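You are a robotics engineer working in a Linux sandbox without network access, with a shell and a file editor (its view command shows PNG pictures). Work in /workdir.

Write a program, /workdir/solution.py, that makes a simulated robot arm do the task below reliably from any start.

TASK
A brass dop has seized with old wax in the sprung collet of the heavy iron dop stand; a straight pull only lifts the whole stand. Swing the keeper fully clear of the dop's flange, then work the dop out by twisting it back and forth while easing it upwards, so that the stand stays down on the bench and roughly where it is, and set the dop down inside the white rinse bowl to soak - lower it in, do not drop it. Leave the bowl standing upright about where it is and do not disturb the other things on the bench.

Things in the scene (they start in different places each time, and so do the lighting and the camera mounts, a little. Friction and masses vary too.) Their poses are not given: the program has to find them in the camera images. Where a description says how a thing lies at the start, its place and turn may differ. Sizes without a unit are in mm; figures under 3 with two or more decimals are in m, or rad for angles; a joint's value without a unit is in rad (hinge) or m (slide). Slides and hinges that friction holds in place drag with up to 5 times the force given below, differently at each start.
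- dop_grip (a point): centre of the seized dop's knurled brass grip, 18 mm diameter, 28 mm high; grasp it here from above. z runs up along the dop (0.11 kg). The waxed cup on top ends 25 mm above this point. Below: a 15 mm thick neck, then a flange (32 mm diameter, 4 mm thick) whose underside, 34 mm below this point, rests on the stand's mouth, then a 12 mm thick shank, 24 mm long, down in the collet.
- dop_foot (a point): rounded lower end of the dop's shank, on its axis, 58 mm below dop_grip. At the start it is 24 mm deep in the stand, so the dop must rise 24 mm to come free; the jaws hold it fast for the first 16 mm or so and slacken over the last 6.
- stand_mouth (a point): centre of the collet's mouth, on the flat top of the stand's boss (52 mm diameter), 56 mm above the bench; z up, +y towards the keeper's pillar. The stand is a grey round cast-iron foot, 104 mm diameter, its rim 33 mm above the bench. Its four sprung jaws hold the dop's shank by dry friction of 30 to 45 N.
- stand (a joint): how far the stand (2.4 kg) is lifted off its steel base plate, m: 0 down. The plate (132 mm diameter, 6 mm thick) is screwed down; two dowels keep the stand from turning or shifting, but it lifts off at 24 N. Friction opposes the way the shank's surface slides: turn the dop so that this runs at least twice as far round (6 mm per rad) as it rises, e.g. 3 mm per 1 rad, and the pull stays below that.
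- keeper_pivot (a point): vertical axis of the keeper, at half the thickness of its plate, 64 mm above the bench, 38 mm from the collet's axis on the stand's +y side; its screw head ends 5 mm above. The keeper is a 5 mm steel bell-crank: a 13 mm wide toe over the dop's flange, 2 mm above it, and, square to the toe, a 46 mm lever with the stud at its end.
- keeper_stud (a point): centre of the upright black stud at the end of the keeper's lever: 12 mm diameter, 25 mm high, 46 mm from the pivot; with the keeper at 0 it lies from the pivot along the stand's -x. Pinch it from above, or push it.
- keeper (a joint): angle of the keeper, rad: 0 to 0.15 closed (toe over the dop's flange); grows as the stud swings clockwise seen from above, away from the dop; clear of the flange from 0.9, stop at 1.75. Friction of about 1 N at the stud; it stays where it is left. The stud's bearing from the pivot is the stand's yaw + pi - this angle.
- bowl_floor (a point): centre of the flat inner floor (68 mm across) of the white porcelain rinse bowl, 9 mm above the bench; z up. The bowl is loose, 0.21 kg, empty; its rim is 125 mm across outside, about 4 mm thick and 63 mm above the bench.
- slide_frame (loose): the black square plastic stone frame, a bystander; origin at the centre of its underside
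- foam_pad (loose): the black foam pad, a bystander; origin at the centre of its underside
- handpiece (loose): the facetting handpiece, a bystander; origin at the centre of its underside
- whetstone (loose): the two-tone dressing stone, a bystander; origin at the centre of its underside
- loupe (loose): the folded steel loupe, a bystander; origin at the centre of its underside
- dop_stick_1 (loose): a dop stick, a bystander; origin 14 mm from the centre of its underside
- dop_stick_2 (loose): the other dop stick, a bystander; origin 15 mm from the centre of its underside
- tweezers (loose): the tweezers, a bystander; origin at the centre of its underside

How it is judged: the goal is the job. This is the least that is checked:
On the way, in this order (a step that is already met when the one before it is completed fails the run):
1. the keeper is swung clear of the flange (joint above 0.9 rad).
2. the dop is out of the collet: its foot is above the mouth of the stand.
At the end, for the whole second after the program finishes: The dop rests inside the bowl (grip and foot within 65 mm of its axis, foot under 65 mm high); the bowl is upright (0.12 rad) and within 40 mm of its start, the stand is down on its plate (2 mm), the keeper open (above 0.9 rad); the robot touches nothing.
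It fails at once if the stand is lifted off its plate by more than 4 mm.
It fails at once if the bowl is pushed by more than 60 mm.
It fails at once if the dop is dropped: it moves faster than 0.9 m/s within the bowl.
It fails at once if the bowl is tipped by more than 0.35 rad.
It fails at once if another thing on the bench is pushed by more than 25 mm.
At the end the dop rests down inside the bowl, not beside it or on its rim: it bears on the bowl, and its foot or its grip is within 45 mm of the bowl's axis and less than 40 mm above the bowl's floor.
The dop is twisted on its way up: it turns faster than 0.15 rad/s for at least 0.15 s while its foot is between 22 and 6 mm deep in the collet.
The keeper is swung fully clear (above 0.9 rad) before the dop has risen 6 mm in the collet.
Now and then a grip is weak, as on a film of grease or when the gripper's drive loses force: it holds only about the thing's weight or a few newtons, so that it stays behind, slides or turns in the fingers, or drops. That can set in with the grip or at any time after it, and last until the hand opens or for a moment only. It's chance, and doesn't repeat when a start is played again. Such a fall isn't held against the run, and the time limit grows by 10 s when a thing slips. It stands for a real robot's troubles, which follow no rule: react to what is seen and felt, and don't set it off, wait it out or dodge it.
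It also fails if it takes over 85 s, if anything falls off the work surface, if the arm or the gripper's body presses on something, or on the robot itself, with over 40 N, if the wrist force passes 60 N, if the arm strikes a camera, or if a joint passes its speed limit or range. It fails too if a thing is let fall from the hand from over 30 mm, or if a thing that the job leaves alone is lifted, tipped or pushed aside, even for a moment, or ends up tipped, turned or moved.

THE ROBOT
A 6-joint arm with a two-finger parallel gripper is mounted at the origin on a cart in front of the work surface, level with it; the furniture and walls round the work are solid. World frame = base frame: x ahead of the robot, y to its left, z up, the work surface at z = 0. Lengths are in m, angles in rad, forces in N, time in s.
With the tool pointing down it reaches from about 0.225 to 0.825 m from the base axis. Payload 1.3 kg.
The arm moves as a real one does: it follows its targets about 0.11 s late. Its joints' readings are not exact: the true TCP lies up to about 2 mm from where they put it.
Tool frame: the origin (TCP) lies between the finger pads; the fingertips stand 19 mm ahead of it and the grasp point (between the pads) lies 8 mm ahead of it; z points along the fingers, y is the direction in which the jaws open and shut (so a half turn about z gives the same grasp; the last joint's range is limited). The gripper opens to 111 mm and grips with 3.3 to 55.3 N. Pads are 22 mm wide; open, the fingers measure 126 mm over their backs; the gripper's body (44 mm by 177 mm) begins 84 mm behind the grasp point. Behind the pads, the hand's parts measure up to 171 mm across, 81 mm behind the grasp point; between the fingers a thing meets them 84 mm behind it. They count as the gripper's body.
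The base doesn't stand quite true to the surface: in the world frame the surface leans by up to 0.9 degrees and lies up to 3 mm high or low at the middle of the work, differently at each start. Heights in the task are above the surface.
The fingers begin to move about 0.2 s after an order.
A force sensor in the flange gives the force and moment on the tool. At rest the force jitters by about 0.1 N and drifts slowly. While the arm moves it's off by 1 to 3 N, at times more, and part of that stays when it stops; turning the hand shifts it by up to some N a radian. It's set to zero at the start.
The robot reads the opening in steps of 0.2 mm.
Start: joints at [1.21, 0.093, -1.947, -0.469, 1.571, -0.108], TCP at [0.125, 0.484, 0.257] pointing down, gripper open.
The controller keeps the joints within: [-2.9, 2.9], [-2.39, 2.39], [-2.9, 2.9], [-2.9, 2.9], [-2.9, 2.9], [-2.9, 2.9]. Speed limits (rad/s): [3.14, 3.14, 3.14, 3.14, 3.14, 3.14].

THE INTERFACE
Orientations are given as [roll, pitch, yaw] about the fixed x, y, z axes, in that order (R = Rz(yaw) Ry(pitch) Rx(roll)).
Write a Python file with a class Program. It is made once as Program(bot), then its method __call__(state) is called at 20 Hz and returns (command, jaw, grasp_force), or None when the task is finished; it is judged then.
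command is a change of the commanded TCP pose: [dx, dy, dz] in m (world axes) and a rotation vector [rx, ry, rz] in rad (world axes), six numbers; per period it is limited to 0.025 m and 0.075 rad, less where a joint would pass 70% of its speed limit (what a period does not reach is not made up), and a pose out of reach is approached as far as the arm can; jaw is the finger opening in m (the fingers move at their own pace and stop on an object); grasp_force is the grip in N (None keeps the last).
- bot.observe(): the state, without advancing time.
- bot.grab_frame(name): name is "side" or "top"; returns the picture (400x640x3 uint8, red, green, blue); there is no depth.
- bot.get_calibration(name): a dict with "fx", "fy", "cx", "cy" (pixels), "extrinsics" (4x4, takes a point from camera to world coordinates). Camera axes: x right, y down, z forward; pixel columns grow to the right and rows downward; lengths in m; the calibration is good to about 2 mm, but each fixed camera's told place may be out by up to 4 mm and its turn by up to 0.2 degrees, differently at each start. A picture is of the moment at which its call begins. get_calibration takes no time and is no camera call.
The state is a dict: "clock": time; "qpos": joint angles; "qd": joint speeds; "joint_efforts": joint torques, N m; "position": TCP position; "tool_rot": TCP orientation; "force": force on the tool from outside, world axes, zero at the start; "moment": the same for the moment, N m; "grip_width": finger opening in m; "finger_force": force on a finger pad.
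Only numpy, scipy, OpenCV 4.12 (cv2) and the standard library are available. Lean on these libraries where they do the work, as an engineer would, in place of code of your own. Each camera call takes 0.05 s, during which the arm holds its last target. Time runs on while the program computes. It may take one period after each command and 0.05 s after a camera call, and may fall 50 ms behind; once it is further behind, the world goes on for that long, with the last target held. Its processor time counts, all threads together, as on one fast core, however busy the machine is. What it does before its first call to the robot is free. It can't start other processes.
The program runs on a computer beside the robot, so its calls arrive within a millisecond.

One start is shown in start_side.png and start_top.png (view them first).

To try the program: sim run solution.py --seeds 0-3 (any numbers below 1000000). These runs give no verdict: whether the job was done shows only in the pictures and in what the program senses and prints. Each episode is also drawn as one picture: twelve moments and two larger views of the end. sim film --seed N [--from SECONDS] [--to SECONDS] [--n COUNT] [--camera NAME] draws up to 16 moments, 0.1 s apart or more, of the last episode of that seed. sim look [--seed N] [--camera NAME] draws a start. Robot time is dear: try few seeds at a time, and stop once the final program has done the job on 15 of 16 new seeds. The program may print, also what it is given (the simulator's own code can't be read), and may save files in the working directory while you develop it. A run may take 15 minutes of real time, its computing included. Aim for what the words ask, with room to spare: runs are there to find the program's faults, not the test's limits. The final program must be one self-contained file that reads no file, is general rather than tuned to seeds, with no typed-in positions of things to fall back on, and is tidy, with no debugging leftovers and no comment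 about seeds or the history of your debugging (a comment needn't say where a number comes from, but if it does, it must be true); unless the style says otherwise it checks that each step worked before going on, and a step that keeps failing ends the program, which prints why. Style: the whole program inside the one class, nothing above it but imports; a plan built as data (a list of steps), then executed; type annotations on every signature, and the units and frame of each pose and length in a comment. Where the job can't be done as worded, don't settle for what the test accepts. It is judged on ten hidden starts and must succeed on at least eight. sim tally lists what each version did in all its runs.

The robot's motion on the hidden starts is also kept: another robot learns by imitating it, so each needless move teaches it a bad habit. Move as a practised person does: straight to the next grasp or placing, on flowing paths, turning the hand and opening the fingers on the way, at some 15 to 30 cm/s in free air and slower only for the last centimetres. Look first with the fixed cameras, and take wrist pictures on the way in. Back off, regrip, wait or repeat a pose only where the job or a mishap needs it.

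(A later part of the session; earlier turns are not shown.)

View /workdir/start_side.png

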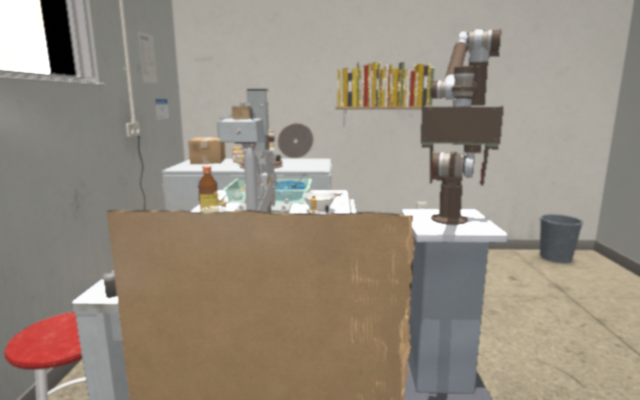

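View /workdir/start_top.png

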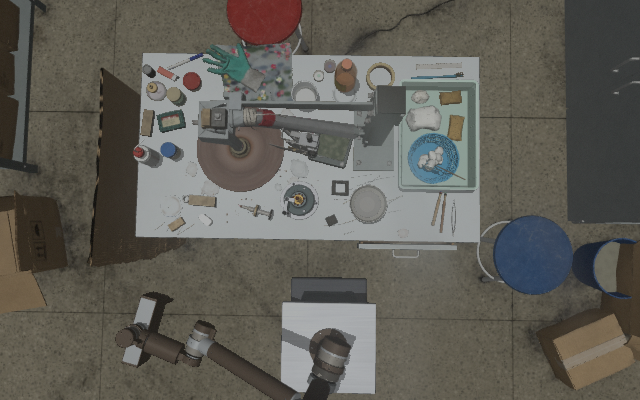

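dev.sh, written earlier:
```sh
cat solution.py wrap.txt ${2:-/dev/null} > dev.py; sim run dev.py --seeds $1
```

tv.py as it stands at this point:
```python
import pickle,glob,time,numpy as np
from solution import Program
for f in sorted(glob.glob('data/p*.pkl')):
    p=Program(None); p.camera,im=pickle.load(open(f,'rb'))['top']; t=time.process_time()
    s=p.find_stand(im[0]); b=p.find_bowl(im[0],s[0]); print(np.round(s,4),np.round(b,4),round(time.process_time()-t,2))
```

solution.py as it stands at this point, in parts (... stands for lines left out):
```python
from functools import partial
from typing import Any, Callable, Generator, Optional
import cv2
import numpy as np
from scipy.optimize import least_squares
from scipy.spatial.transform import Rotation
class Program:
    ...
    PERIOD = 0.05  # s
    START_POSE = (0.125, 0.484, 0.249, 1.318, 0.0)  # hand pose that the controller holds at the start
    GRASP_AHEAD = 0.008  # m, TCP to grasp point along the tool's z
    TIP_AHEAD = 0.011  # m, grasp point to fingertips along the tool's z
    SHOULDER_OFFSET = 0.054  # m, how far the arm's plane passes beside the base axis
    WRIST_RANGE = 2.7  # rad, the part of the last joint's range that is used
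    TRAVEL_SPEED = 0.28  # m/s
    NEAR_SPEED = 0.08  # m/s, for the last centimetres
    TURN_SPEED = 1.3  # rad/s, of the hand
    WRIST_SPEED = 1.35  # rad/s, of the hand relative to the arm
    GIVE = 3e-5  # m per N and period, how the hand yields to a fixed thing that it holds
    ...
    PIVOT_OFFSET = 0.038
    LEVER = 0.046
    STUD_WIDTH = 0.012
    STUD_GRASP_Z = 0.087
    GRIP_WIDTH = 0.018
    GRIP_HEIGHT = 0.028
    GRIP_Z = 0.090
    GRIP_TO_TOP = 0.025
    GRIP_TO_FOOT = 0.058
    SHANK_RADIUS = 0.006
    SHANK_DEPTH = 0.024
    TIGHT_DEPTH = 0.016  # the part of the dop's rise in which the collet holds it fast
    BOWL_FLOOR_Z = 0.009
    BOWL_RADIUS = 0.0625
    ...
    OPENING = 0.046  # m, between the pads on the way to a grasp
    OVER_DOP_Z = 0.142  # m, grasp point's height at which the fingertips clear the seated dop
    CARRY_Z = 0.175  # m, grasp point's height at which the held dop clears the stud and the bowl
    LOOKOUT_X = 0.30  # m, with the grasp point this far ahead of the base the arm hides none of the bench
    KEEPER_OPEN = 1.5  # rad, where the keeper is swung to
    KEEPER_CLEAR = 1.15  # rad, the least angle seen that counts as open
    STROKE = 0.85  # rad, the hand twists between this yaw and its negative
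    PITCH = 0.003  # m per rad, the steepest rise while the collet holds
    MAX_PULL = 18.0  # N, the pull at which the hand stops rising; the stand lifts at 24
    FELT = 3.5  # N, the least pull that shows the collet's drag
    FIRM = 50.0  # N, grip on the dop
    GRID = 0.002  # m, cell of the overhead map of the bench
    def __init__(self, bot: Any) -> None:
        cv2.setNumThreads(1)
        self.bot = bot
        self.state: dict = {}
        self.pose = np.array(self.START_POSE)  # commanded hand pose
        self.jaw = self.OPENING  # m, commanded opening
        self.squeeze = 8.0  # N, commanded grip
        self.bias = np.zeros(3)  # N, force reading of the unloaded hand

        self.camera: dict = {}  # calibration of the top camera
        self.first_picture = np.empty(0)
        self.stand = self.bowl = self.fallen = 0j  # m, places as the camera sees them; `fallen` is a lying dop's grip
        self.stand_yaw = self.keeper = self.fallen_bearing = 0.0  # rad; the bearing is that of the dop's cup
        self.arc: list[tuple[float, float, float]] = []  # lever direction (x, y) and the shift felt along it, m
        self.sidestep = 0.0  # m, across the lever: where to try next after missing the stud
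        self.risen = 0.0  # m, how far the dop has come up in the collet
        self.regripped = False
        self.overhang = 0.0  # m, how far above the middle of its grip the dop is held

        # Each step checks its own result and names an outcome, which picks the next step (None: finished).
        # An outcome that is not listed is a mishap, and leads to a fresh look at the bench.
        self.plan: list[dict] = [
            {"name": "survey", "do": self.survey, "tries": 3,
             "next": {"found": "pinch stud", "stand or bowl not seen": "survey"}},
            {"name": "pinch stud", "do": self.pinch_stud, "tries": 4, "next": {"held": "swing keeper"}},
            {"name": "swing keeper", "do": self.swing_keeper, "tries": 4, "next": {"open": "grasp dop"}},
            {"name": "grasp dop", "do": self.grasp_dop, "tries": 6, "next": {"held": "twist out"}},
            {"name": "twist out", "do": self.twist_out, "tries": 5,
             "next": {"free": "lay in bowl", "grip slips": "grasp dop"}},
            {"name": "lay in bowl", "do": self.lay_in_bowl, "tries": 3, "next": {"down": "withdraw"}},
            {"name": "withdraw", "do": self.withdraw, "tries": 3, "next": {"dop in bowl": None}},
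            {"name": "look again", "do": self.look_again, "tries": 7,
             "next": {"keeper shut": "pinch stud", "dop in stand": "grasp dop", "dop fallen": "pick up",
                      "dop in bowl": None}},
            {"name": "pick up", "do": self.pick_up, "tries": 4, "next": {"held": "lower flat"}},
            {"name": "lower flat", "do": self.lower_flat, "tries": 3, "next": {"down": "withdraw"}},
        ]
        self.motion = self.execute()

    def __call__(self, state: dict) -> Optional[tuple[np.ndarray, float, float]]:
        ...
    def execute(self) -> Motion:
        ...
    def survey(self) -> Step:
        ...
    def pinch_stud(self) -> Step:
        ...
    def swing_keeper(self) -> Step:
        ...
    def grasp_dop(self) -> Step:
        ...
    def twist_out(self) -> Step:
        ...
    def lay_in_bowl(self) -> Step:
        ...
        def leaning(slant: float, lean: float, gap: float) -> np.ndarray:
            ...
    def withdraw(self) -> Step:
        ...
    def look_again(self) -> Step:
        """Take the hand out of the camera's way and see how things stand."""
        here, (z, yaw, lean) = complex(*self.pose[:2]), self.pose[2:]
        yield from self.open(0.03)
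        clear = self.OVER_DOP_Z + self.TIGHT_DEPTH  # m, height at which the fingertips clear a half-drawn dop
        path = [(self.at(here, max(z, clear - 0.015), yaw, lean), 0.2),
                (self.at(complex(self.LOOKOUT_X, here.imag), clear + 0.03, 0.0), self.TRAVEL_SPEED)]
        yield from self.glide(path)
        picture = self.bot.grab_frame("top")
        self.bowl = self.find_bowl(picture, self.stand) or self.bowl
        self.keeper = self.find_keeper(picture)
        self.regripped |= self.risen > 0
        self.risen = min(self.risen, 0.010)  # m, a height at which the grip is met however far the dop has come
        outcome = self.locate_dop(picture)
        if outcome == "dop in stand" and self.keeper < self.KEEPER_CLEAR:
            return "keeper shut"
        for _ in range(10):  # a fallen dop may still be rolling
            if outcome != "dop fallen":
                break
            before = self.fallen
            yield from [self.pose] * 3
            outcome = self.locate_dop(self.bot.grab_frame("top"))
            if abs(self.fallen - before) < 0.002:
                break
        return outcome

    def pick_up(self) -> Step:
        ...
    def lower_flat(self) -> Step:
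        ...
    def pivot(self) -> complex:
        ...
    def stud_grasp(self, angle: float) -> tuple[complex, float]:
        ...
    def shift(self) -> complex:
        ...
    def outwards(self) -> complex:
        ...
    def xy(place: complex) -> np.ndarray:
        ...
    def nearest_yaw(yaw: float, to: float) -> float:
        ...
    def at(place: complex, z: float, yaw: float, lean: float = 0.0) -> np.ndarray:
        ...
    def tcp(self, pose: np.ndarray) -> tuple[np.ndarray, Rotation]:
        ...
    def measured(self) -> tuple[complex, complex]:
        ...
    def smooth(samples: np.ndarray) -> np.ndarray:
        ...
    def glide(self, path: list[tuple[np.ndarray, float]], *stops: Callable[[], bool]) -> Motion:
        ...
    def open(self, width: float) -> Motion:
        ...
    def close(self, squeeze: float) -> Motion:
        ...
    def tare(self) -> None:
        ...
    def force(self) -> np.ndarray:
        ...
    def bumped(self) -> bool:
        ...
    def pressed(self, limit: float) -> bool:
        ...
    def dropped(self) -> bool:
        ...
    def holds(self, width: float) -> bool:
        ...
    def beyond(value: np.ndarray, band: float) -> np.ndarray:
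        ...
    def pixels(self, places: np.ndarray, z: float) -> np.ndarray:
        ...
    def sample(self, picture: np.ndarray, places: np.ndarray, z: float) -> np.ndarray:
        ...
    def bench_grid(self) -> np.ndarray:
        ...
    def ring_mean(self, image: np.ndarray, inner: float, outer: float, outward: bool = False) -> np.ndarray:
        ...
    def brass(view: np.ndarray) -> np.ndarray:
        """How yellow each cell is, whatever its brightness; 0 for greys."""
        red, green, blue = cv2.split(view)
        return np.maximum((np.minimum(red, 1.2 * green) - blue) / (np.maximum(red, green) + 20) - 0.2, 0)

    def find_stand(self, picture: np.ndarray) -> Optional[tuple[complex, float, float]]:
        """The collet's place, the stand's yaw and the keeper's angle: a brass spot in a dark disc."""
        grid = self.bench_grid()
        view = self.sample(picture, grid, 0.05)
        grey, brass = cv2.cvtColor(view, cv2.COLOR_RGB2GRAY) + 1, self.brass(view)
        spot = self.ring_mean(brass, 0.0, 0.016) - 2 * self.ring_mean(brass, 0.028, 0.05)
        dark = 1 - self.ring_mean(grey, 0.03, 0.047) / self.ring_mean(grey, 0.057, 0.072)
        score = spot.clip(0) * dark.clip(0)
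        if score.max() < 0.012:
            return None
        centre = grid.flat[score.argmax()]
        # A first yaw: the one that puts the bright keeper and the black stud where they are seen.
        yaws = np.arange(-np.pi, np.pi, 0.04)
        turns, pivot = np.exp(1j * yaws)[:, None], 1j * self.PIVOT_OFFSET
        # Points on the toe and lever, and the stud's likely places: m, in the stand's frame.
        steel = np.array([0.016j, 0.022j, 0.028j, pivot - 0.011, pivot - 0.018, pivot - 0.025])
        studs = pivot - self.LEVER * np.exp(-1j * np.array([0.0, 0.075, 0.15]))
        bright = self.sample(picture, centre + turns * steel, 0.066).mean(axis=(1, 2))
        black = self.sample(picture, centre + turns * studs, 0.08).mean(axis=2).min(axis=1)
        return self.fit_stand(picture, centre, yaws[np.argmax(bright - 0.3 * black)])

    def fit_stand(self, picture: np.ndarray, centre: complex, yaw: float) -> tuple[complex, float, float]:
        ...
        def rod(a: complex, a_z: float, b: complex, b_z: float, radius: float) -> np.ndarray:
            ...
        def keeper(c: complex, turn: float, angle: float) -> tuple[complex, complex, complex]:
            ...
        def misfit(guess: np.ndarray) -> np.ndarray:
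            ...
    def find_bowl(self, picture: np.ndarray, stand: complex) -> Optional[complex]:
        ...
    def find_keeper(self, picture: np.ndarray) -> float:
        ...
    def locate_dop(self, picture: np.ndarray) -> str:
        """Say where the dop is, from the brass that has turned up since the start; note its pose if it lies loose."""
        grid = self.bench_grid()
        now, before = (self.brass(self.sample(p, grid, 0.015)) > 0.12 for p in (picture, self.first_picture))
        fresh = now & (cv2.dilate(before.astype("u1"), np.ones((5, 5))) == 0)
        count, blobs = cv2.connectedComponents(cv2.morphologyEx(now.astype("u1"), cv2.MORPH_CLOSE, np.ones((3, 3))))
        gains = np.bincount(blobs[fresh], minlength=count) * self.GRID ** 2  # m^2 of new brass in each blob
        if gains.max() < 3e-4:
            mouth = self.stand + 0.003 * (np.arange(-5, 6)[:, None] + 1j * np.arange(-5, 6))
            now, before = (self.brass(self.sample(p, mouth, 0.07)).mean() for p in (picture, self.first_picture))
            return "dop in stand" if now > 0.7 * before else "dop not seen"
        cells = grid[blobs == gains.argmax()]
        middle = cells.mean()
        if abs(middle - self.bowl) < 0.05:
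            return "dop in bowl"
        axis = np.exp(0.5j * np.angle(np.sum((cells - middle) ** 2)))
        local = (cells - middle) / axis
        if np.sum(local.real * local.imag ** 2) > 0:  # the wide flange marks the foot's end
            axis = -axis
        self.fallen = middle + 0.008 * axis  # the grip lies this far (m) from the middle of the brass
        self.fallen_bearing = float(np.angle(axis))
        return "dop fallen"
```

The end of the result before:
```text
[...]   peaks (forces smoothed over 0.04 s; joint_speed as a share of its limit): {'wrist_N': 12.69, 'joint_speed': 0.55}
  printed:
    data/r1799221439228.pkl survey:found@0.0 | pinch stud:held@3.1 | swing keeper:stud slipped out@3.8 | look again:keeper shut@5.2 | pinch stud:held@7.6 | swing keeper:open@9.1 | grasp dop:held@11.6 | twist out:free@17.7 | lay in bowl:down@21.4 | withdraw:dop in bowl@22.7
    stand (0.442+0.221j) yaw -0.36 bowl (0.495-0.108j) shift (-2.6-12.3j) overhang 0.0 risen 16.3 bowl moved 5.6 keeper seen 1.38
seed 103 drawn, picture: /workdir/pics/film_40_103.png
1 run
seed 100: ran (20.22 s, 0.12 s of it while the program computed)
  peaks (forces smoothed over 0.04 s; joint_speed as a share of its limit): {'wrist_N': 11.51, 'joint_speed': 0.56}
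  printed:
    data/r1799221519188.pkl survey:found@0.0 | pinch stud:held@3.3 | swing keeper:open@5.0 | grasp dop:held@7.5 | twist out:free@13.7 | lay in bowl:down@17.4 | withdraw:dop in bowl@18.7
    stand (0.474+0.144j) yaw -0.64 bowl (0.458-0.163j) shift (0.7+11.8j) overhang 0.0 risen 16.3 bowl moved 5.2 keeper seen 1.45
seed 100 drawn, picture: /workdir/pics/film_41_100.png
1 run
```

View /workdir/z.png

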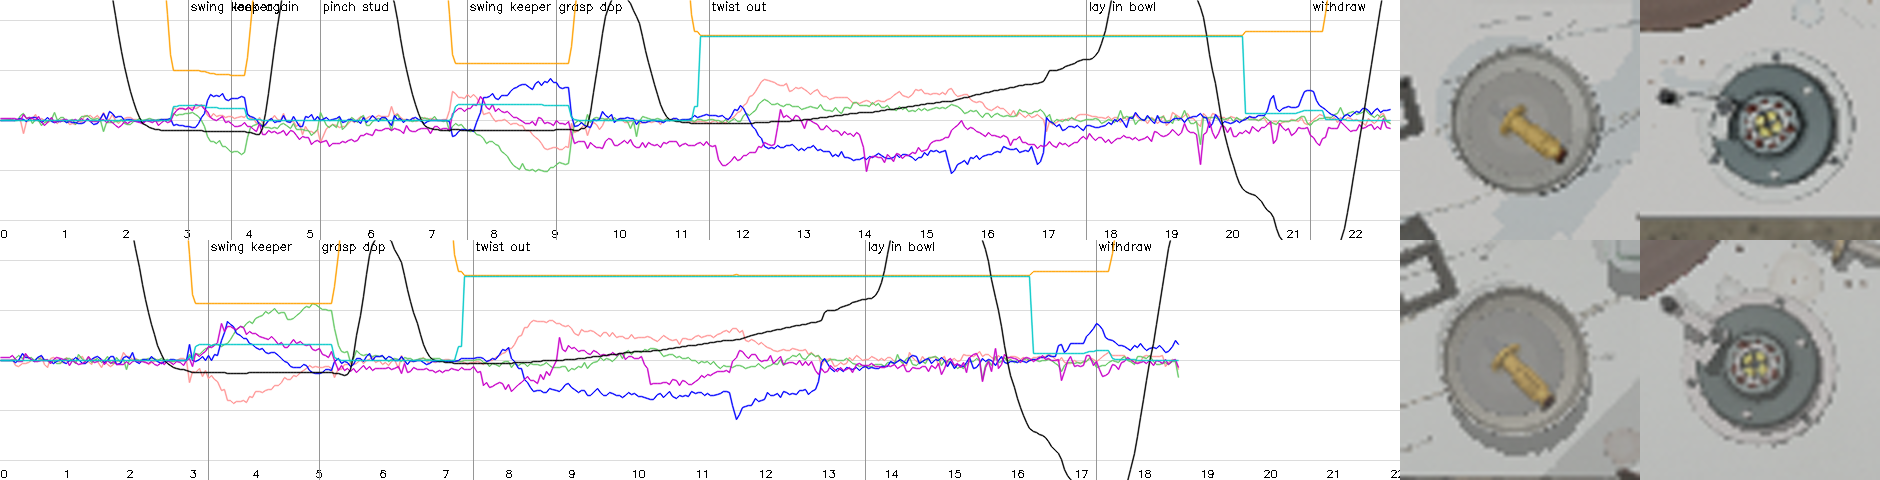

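```bash
cd /workdir; sim run solution.py --seeds 2000-2007 > fin1.txt; cat > fs.sh <<'E'
awk '/^seed.*ran|^seed.*fail|^seed.*stop/{printf "\n%s",$0;next} /peaks/{sub(/.*\{/," {");printf "%s\n   ",$0;next} /drawn|printed/{next} {gsub(/  +/," ");printf "%s |",$0}' $1; echo
E
sh fs.sh fin1.txt; cat > ends.py <<'E'
import sys,re,cv2,numpy as np
P=re.findall(r'picture: (\S+)',open(sys.argv[1]).read())
T=[cv2.resize(cv2.imread(p)[790:990,90:490],None,fx=2.3,fy=2.3,interpolation=cv2.INTER_CUBIC) for p in P]
cv2.imwrite('z.png',np.vstack([np.hstack(T[i:i+2]) for i in range(0,len(T),2)]))
E
python3 ends.py fin1.txt
```

View /workdir/z.png

```text

seed 2000: ran (19.82 s, 0.22 s of it while the program computed) {'wrist_N': 11.19, 'joint_speed': 0.54}
    0.0 s survey: found | 3.3 s pinch stud: held | 5.1 s swing keeper: open | 7.6 s grasp dop: held | 13.6 s twist out: free | 17.1 s lay in bowl: down | 18.5 s withdraw: dop in bowl |
seed 2001: ran (21.8 s, 0.25 s of it while the program computed) {'wrist_N': 18.49, 'joint_speed': 0.51}
    0.0 s survey: found | 4.6 s pinch stud: held | 6.3 s swing keeper: open | 8.8 s grasp dop: held | 14.7 s twist out: free | 19.1 s lay in bowl: down | 20.4 s withdraw: dop in bowl |
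seed 2002: ran (22.47 s, 0.28 s of it while the program computed) {'wrist_N': 11.27, 'joint_speed': 0.49}
    0.0 s survey: found | 4.4 s pinch stud: held | 6.2 s swing keeper: open | 8.7 s grasp dop: held | 15.4 s twist out: free | 19.8 s lay in bowl: down | 21.1 s withdraw: dop in bowl |
seed 2003: ran (21.56 s, 0.11 s of it while the program computed) {'wrist_N': 12.69, 'joint_speed': 0.52}
    0.0 s survey: found | 4.7 s pinch stud: held | 6.5 s swing keeper: open | 9.0 s grasp dop: held | 14.4 s twist out: free | 18.9 s lay in bowl: down | 20.2 s withdraw: dop in bowl |
seed 2004: ran (20.91 s, 0.11 s of it while the program computed) {'wrist_N': 14.3, 'joint_speed': 0.54}
    0.0 s survey: found | 3.3 s pinch stud: held | 5.1 s swing keeper: open | 7.6 s grasp dop: held | 14.1 s twist out: free | 18.2 s lay in bowl: down | 19.6 s withdraw: dop in bowl |
seed 2005: ran (20.04 s, 0.09 s of it while the program computed) {'wrist_N': 13.95, 'joint_speed': 0.56}
    0.0 s survey: found | 3.2 s pinch stud: held | 5.0 s swing keeper: open | 7.5 s grasp dop: held | 13.7 s twist out: free | 17.3 s lay in bowl: down | 18.7 s withdraw: dop in bowl |
seed 2006: ran (23.52 s, 0.17 s of it while the program computed) {'wrist_N': 11.1, 'joint_speed': 0.58}
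    0.0 s survey: found | 3.4 s pinch stud: held | 5.1 s swing keeper: open | 7.6 s grasp dop: held | 13.9 s twist out: free | 17.3 s lay in bowl: down | 18.6 s withdraw: dop not seen | 19.7 s look again: dop not seen | 20.1 s look again: dop not seen | 20.5 s look again: dop not seen | 20.9 s look again: dop not seen | 21.3 s look again: dop not seen | 21.8 s look again: dop not seen | 22.2 s look again: dop not seen | Giving up: 'look again' has been tried too often (last outcome: dop not seen). |
seed 2007: ran (21.67 s, 0.17 s of it while the program computed) {'wrist_N': 12.16, 'joint_speed': 0.51}
    0.0 s survey: found | 4.3 s pinch stud: held | 6.1 s swing keeper: open | 8.6 s grasp dop: held | 15.0 s twist out: free | 19.0 s lay in bowl: down | 20.3 s withdraw: dop in bowl |8 run |
```

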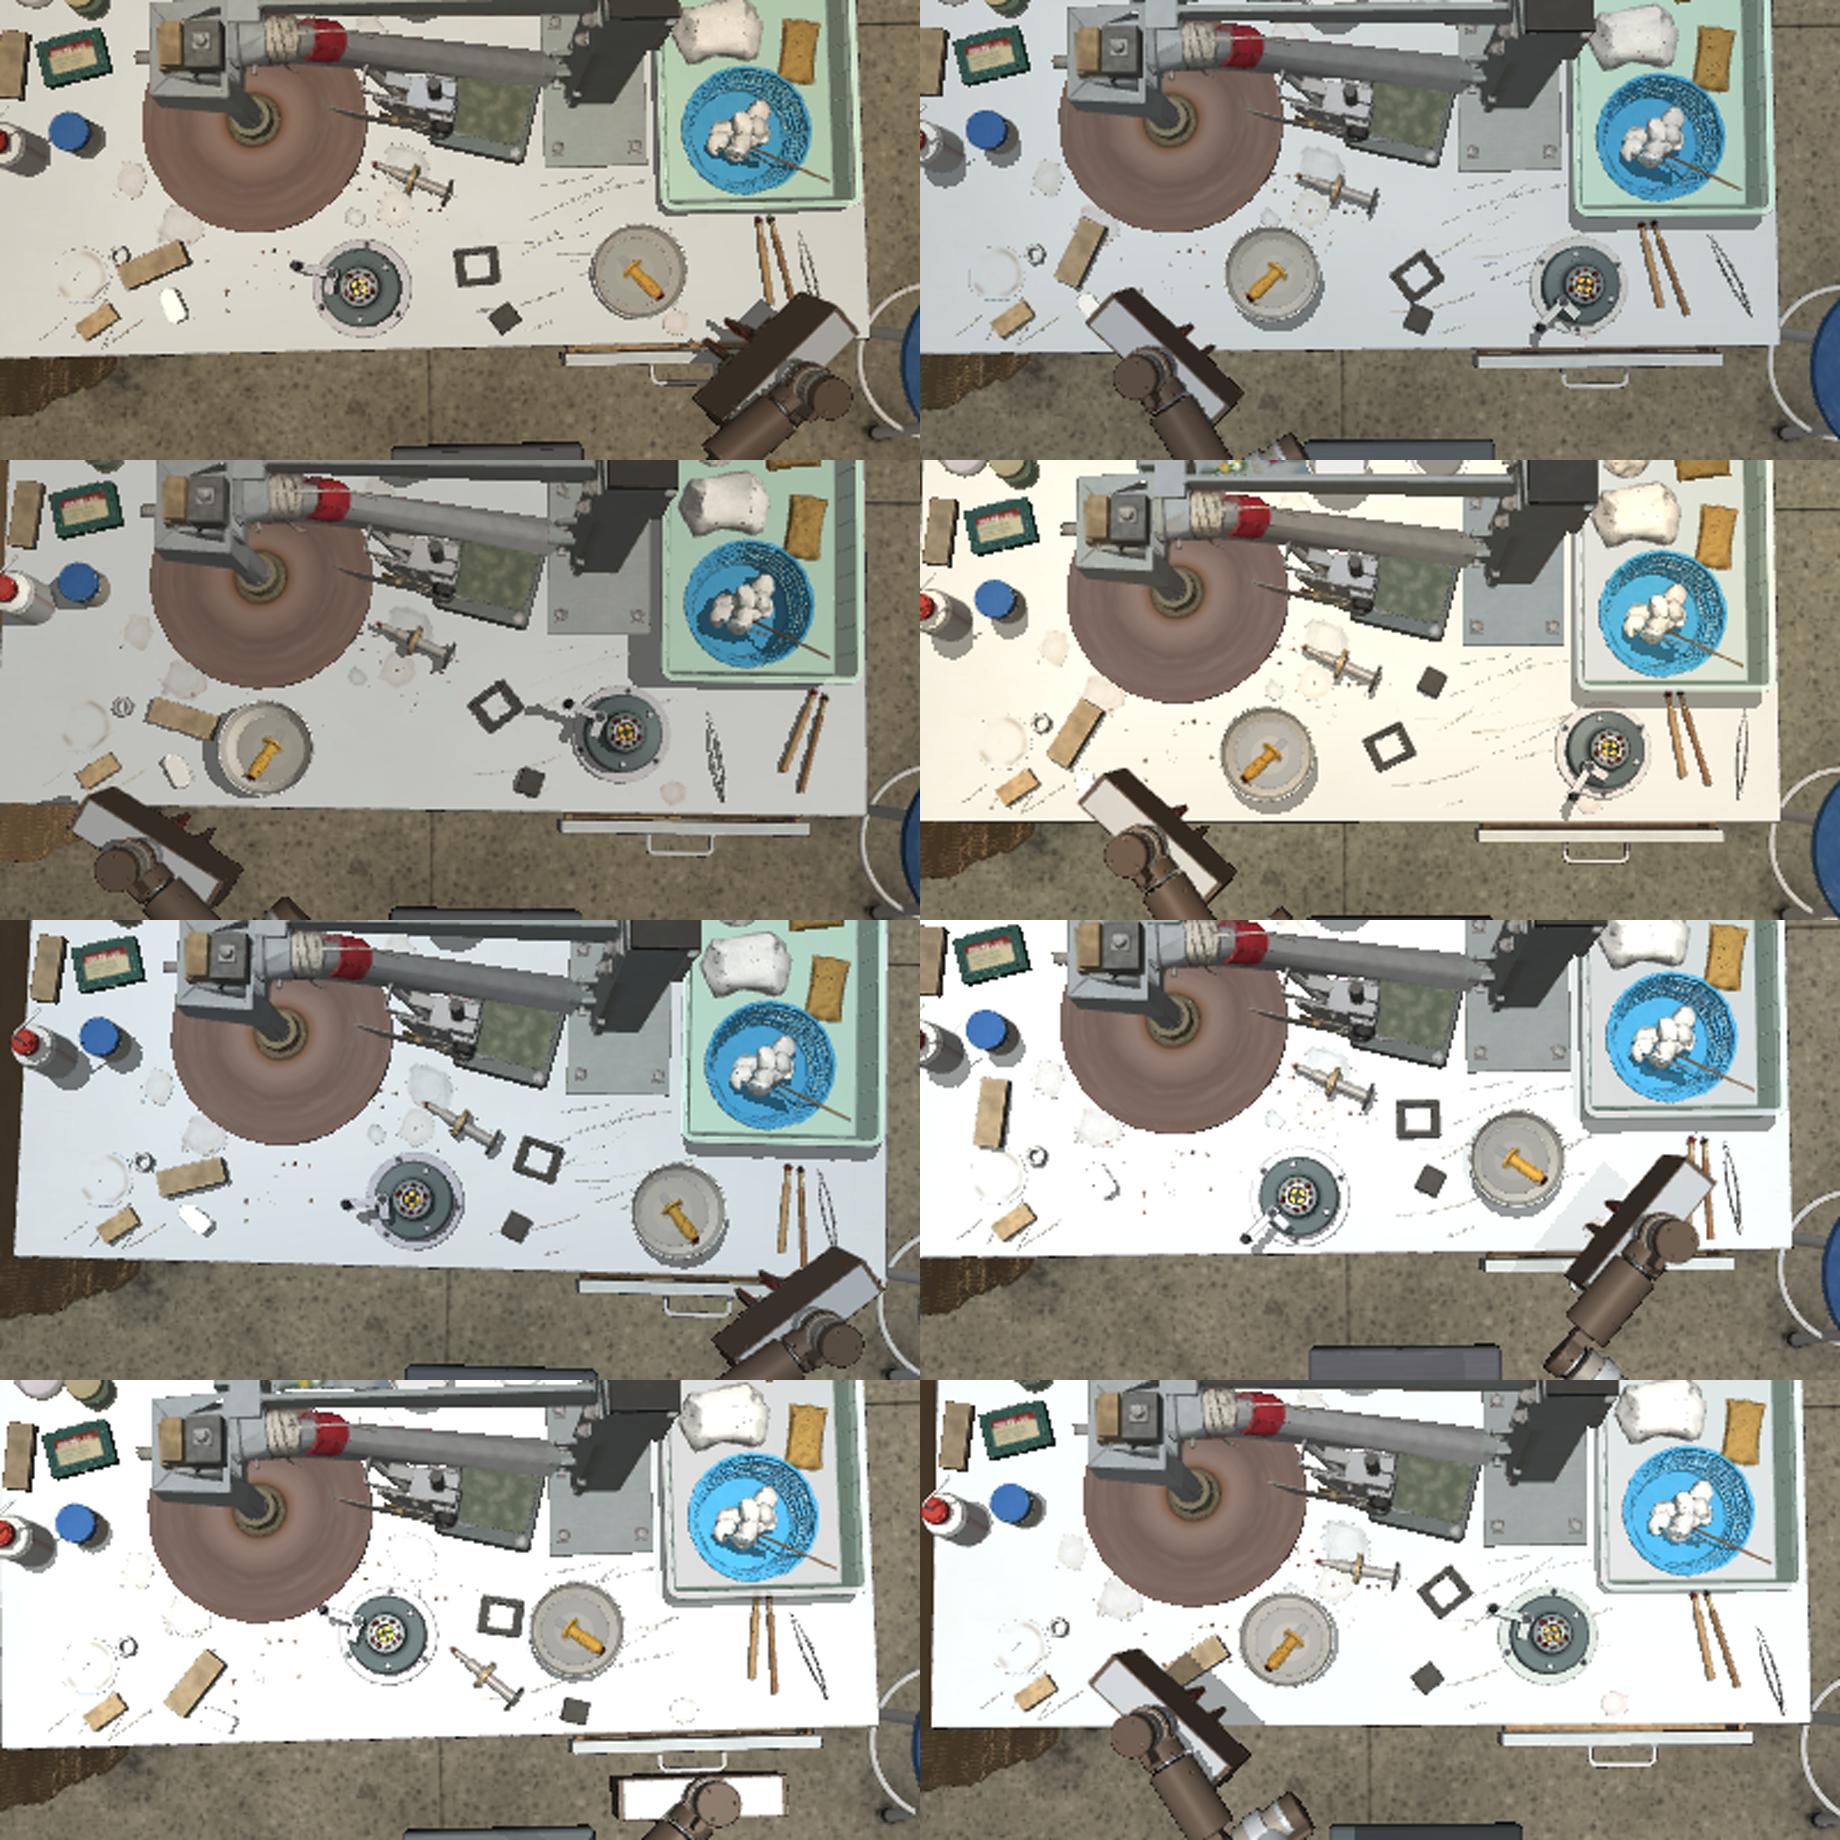

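```bash
cd /workdir; sh dev.sh 2006 | cut -c1-250; cat > t4.py <<'E'
import pickle,glob,numpy as np,cv2
from solution import Program
T=[]
for f in sorted(glob.glob('data/r*.pkl')):
    d=pickle.load(open(f,'rb'));p=Program(None);p.camera=d['cam'];p.first_picture=d['P'][0][1];p.stand=d['stand'];p.stand_yaw=d['yaw'];p.bowl=d['bowl'];e=[im for n,im in d['P'] if n=='end'][0]
    g=p.bench_grid();b=p.brass(p.sample(e,g,.015));b0=p.brass(p.sample(p.first_picture,g,.015));m=abs(g-p.bowl)<.06;ms=abs(g-p.stand)<.02
    print(p.locate_dop(e),'dop %.2f area %d | bowl before %.2f | seated %.2f'%(b[m].max(),(b[m]>.12).sum()*4,b0[m].max(),b0[ms].max()))
cv2.imwrite('z.png',cv2.resize(np.vstack([p.sample(e,g,.015)[...,::-1],np.dstack([b*700]*3),np.dstack([b0*700]*3)]).clip(0,255).astype('u1'),None,fx=2.5,fy=2.5))
E
python3 t4.py
```

View /workdir/z.png

```text
seed 2006: ran (23.5 s)
  peaks (forces smoothed over 0.04 s; joint_speed as a share of its limit): {'wrist_N': 10.18, 'joint_speed': 0.56}
  printed:
    Giving up: 'look again' has been tried too often (last outcome: dop not seen).
    data/r1799221822458.pkl survey:found@0.0 | pinch stud:held@3.3 | swing keeper:open@5.0 | grasp dop:held@7.5 | twist out:free@13.4 | lay in bowl:down@17.2 | withdraw:dop not seen@18.6 | look again:dop not seen@19.6 | look again:dop not seen@20.1 |
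    stand (0.507+0.146j) yaw -0.42 bowl (0.504-0.105j) shift (-7.6+0j) overhang 0.0 risen 10.0 bowl moved 4.8 keeper seen 1.45
seed 2006 drawn, picture: /workdir/pics/film_50_2006.png
1 run
dop in bowl dop 0.26 area 824 | bowl before 0.00 | seated 0.25
dop in bowl dop 0.25 area 904 | bowl before 0.00 | seated 0.25
dop in bowl dop 0.24 area 932 | bowl before 0.00 | seated 0.25
dop in bowl dop 0.26 area 900 | bowl before 0.00 | seated 0.25
dop in bowl dop 0.19 area 688 | bowl before 0.00 | seated 0.18
dop in bowl dop 0.27 area 912 | bowl before 0.00 | seated 0.27
dop in bowl dop 0.25 area 856 | bowl before 0.00 | seated 0.25
dop in bowl dop 0.27 area 924 | bowl before 0.00 | seated 0.28
dop in bowl dop 0.27 area 932 | bowl before 0.00 | seated 0.27
dop not seen dop 0.05 area 0 | bowl before 0.00 | seated 0.27
dop in bowl dop 0.27 area 724 | bowl before 0.00 | seated 0.27
dop not seen dop 0.00 area 0 | bowl before 0.00 | seated 0.23
dop fallen dop 0.00 area 0 | bowl before 0.00 | seated 0.27
dop fallen dop 0.00 area 0 | bowl before 0.00 | seated 0.25
dop in bowl dop 0.22 area 756 | bowl before 0.00 | seated 0.21
dop in bowl dop 0.23 area 856 | bowl before 0.00 | seated 0.23
dop in bowl dop 0.27 area 672 | bowl before 0.00 | seated 0.27
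dop in bowl dop 0.25 area 696 | bowl before 0.00 | seated 0.25
dop in bowl dop 0.21 area 776 | bowl before 0.00 | seated 0.18
dop in bowl dop 0.20 area 764 | bowl before 0.00 | seated 0.21
dop in bowl dop 0.27 area 876 | bowl before 0.00 | seated 0.27
dop in bowl dop 0.26 area 888 | bowl before 0.00 | seated 0.26
dop in bowl dop 0.26 area 904 | bowl before 0.00 | seated 0.26
dop in bowl dop 0.20 area 760 | bowl before 0.00 | seated 0.18
dop not seen dop 0.16 area 212 | bowl before 0.00 | seated 0.22
```

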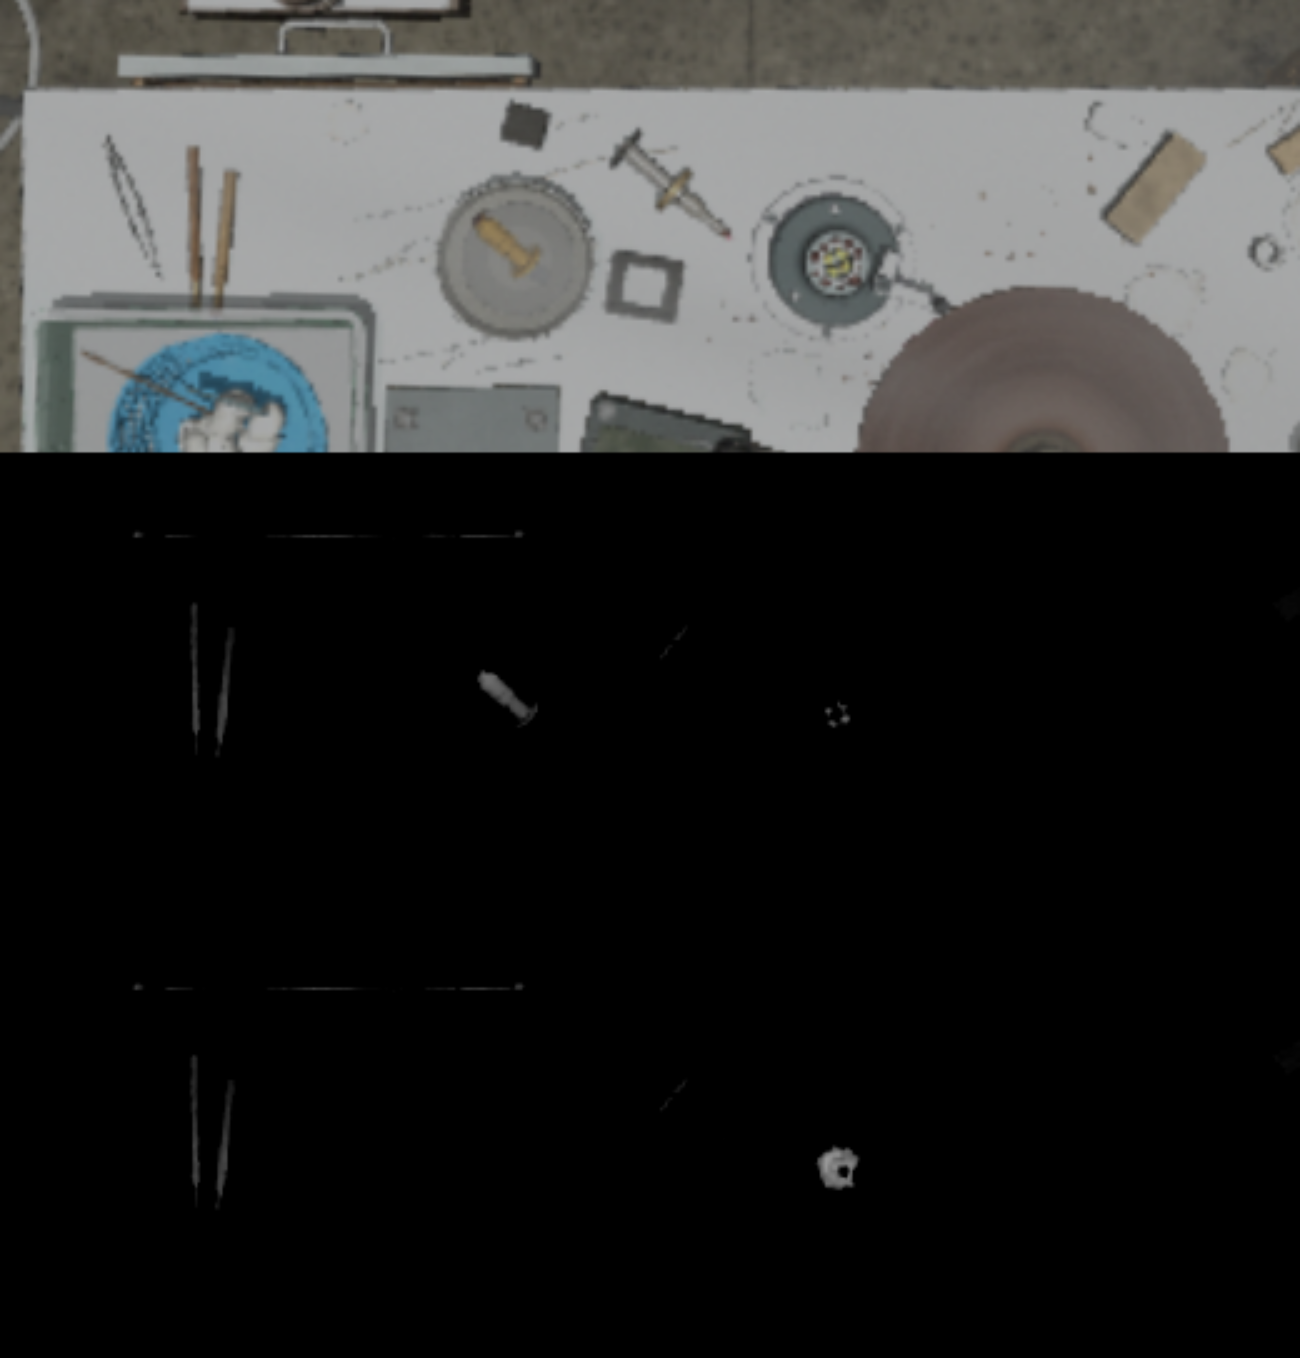

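```bash
cd /workdir; python3 - <<'E'
s=open('solution.py').read()
def R(a,b):
    global s
    assert s.count(a)==1,(s.count(a),a)
    s=s.replace(a,b)
R("+ 20) - 0.2, 0)","+ 20) - 0.15, 0)")
R('''        now, before = (self.brass(self.sample(p, grid, 0.015)) > 0.12 for p in (picture, self.first_picture))
''','''        now = self.brass(self.sample(picture, grid, 0.015)) > 0.08
        before = self.brass(self.sample(self.first_picture, grid, 0.015)) > 0.05
''')
open('solution.py','w').write(s)
E
cat > t5.py <<'E'
import pickle,glob,numpy as np,cv2
from solution import Program
def sc(p,im):
    g=p.bench_grid();v=p.sample(im,g,.05);grey,b=cv2.cvtColor(v,cv2.COLOR_RGB2GRAY)+1,p.brass(v)
    s=(p.ring_mean(b,0,.016)-2*p.ring_mean(b,.028,.05)).clip(0)*(1-p.ring_mean(grey,.03,.047)/p.ring_mean(grey,.057,.072)).clip(0)
    return s.max(),s[abs(g-g.flat[s.argmax()])>.05].max()
A=[]
for f in sorted(glob.glob('data/p*.pkl')):
    p=Program(None);p.camera,im=pickle.load(open(f,'rb'))['top'];p.first_picture=im[0];p.stand=p.find_stand(im[0])[0];A.append(sc(p,im[0]));assert p.locate_dop(im[1])=='dop in stand'
for f in sorted(glob.glob('data/r*.pkl')):
    d=pickle.load(open(f,'rb'));p=Program(None);p.camera=d['cam'];p.first_picture=d['P'][0][1];p.stand=d['stand'];p.stand_yaw=d['yaw'];e=[im for n,im in d['P'] if n=='end'][0]
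    A.append(sc(p,p.first_picture));st=p.find_stand(p.first_picture)
    p.locate_dop(e);fb=p.fallen_bearing;p.bowl=d['bowl']
    g=p.bench_grid();b=p.brass(p.sample(e,g,.015));m=abs(g-p.bowl)<.06;mo=p.stand+.003*(np.arange(-5,6)[:,None]+1j*np.arange(-5,6))
    print(p.locate_dop(e),'area',(b[m]>.08).sum()*4,'bearing-out %.2f'%np.angle(np.exp(1j*fb)/p.outwards()),'empty ratio %.2f'%(p.brass(p.sample(e,mo,.07)).mean()/p.brass(p.sample(p.first_picture,mo,.07)).mean()),'dstand %.1f'%(abs(st[0]-p.stand)*1e3),[ (n,p.locate_dop(im),np.round(p.fallen,3),round(p.fallen_bearing,2)) for n,im in d['P'] if n=='look again'][:1])
A=np.array(A);print(A[:,0].min(),A[:,1].max())
E
python3 t5.py
```

```text
dop in bowl area 1008 bearing-out 0.33 empty ratio 0.24 dstand 0.0 []
dop in bowl area 1104 bearing-out 0.01 empty ratio 0.28 dstand 0.0 []
dop in bowl area 1124 bearing-out -0.04 empty ratio 0.36 dstand 0.0 []
dop in bowl area 1100 bearing-out 0.07 empty ratio 0.28 dstand 0.0 []
dop in bowl area 948 bearing-out -0.03 empty ratio 0.19 dstand 0.0 []
dop in bowl area 1088 bearing-out -0.04 empty ratio 0.16 dstand 0.0 []
dop in bowl area 1028 bearing-out 0.11 empty ratio 0.24 dstand 0.0 []
dop in bowl area 1116 bearing-out 0.16 empty ratio 0.20 dstand 0.0 []
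dop in bowl area 1104 bearing-out 0.12 empty ratio 0.19 dstand 0.0 [('look again', 'dop in stand', np.complex128(0.438+0.374j), 2.79)]
dop not seen area 12 bearing-out -2.37 empty ratio 0.20 dstand 0.0 [('look again', 'dop not seen', np.complex128(0j), 0.0)]
dop in bowl area 892 bearing-out 0.26 empty ratio 0.19 dstand 0.0 [('look again', 'dop fallen', np.complex128(0.386+0.043j), -2.01)]
dop not seen area 0 bearing-out -2.53 empty ratio 0.28 dstand 0.0 [('look again', 'dop in stand', np.complex128(0j), 0.0)]
dop fallen area 0 bearing-out 2.03 empty ratio 0.28 dstand 0.0 [('look again', 'dop fallen', np.complex128(0.537+0.149j), -0.15)]
dop fallen area 0 bearing-out -0.04 empty ratio 0.17 dstand 0.0 [('look again', 'dop fallen', np.complex128(0.396-0.067j), 2.42)]
dop in bowl area 944 bearing-out 0.47 empty ratio 0.26 dstand 0.0 [('look again', 'dop fallen', np.complex128(0.375+0.028j), 2.8)]
dop in bowl area 1056 bearing-out 0.00 empty ratio 0.28 dstand 0.0 [('look again', 'dop in stand', np.complex128(0.42+0.264j), 2.53)]
dop in bowl area 840 bearing-out 2.24 empty ratio 0.27 dstand 0.0 [('look again', 'dop fallen', np.complex128(0.538+0.148j), -0.0)]
dop in bowl area 876 bearing-out -0.04 empty ratio 0.17 dstand 0.0 [('look again', 'dop fallen', np.complex128(0.397-0.065j), 2.42)]
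dop in bowl area 1024 bearing-out -0.01 empty ratio 0.20 dstand 0.0 []
dop in bowl area 992 bearing-out 0.01 empty ratio 0.24 dstand 0.1 []
dop in bowl area 1044 bearing-out -0.03 empty ratio 0.25 dstand 0.0 []
dop in bowl area 1080 bearing-out 0.02 empty ratio 0.19 dstand 0.0 []
dop in bowl area 1092 bearing-out 0.00 empty ratio 0.22 dstand 4.5 [('look again', 'dop in stand', np.complex128(0.482-0.122j), -2.21)]
dop in bowl area 988 bearing-out -0.02 empty ratio 0.21 dstand 5.0 []
dop in bowl area 744 bearing-out -0.08 empty ratio 0.15 dstand 0.0 [('look again', 'dop in bowl', np.complex128(0.489-0.122j), -2.29)]
0.048048336 0.013472229
```

```bash
cd /workdir; sed -i 's/score.max() < 0.012/score.max() < 0.018/' solution.py; sim run solution.py --seeds 3000-3007 > fin1.txt; sh fs.sh fin1.txt; python3 ends.py fin1.txt
```

View /workdir/z.png

```text

seed 3000: ran (21.56 s, 0.06 s of it while the program computed) {'wrist_N': 11.31, 'joint_speed': 0.52}
    0.0 s survey: found | 4.4 s pinch stud: held | 6.3 s swing keeper: open | 8.8 s grasp dop: held | 14.9 s twist out: free | 18.9 s lay in bowl: down | 20.2 s withdraw: dop in bowl |
seed 3001: stopped at 9.00 s: the arm or the gripper's body pressed on something with over 40 N (gripper body/arm wrist3 on facet_mast_c3) (9.0 s, 0.21 s of it while the program computed) {'wrist_N': 24.13, 'joint_speed': 0.47}
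    0.0 s survey: found | 3.7 s pinch stud: held | 5.5 s swing keeper: open | 8.0 s grasp dop: held |
seed 3002: ran (21.56 s, 0.06 s of it while the program computed) {'wrist_N': 12.28, 'joint_speed': 0.52}
    0.0 s survey: found | 4.1 s pinch stud: held | 5.8 s swing keeper: open | 8.3 s grasp dop: held | 14.7 s twist out: free | 18.9 s lay in bowl: down | 20.2 s withdraw: dop in bowl |
seed 3003: ran (20.15 s) {'wrist_N': 12.55, 'joint_speed': 0.55}
    0.0 s survey: found | 2.8 s pinch stud: held | 4.5 s swing keeper: open | 7.0 s grasp dop: held | 13.3 s twist out: free | 17.4 s lay in bowl: down | 18.8 s withdraw: dop in bowl |
seed 3004: ran (20.72 s, 0.17 s of it while the program computed) {'wrist_N': 12.02, 'joint_speed': 0.53}
    0.0 s survey: found | 3.1 s pinch stud: held | 4.8 s swing keeper: open | 7.3 s grasp dop: held | 13.7 s twist out: free | 18.0 s lay in bowl: down | 19.4 s withdraw: dop in bowl |
seed 3005: ran (21.2 s, 0.05 s of it while the program computed) {'wrist_N': 21.65, 'joint_speed': 0.47}
    0.0 s survey: found | 4.0 s pinch stud: held | 5.9 s swing keeper: open | 8.3 s grasp dop: held | 14.4 s twist out: free | 18.5 s lay in bowl: down | 19.9 s withdraw: dop in bowl |
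seed 3006: ran (20.64 s, 0.09 s of it while the program computed) {'wrist_N': 10.72, 'joint_speed': 0.47}
    0.0 s survey: found | 2.9 s pinch stud: held | 4.6 s swing keeper: open | 7.1 s grasp dop: held | 14.0 s twist out: free | 17.9 s lay in bowl: down | 19.3 s withdraw: dop in bowl |
seed 3007: ran (21.11 s, 0.16 s of it while the program computed) {'wrist_N': 14.1, 'joint_speed': 0.47}
    0.0 s survey: found | 4.2 s pinch stud: held | 6.0 s swing keeper: open | 8.4 s grasp dop: held | 14.8 s twist out: free | 18.4 s lay in bowl: down | 19.8 s withdraw: dop in bowl |8 run |
```

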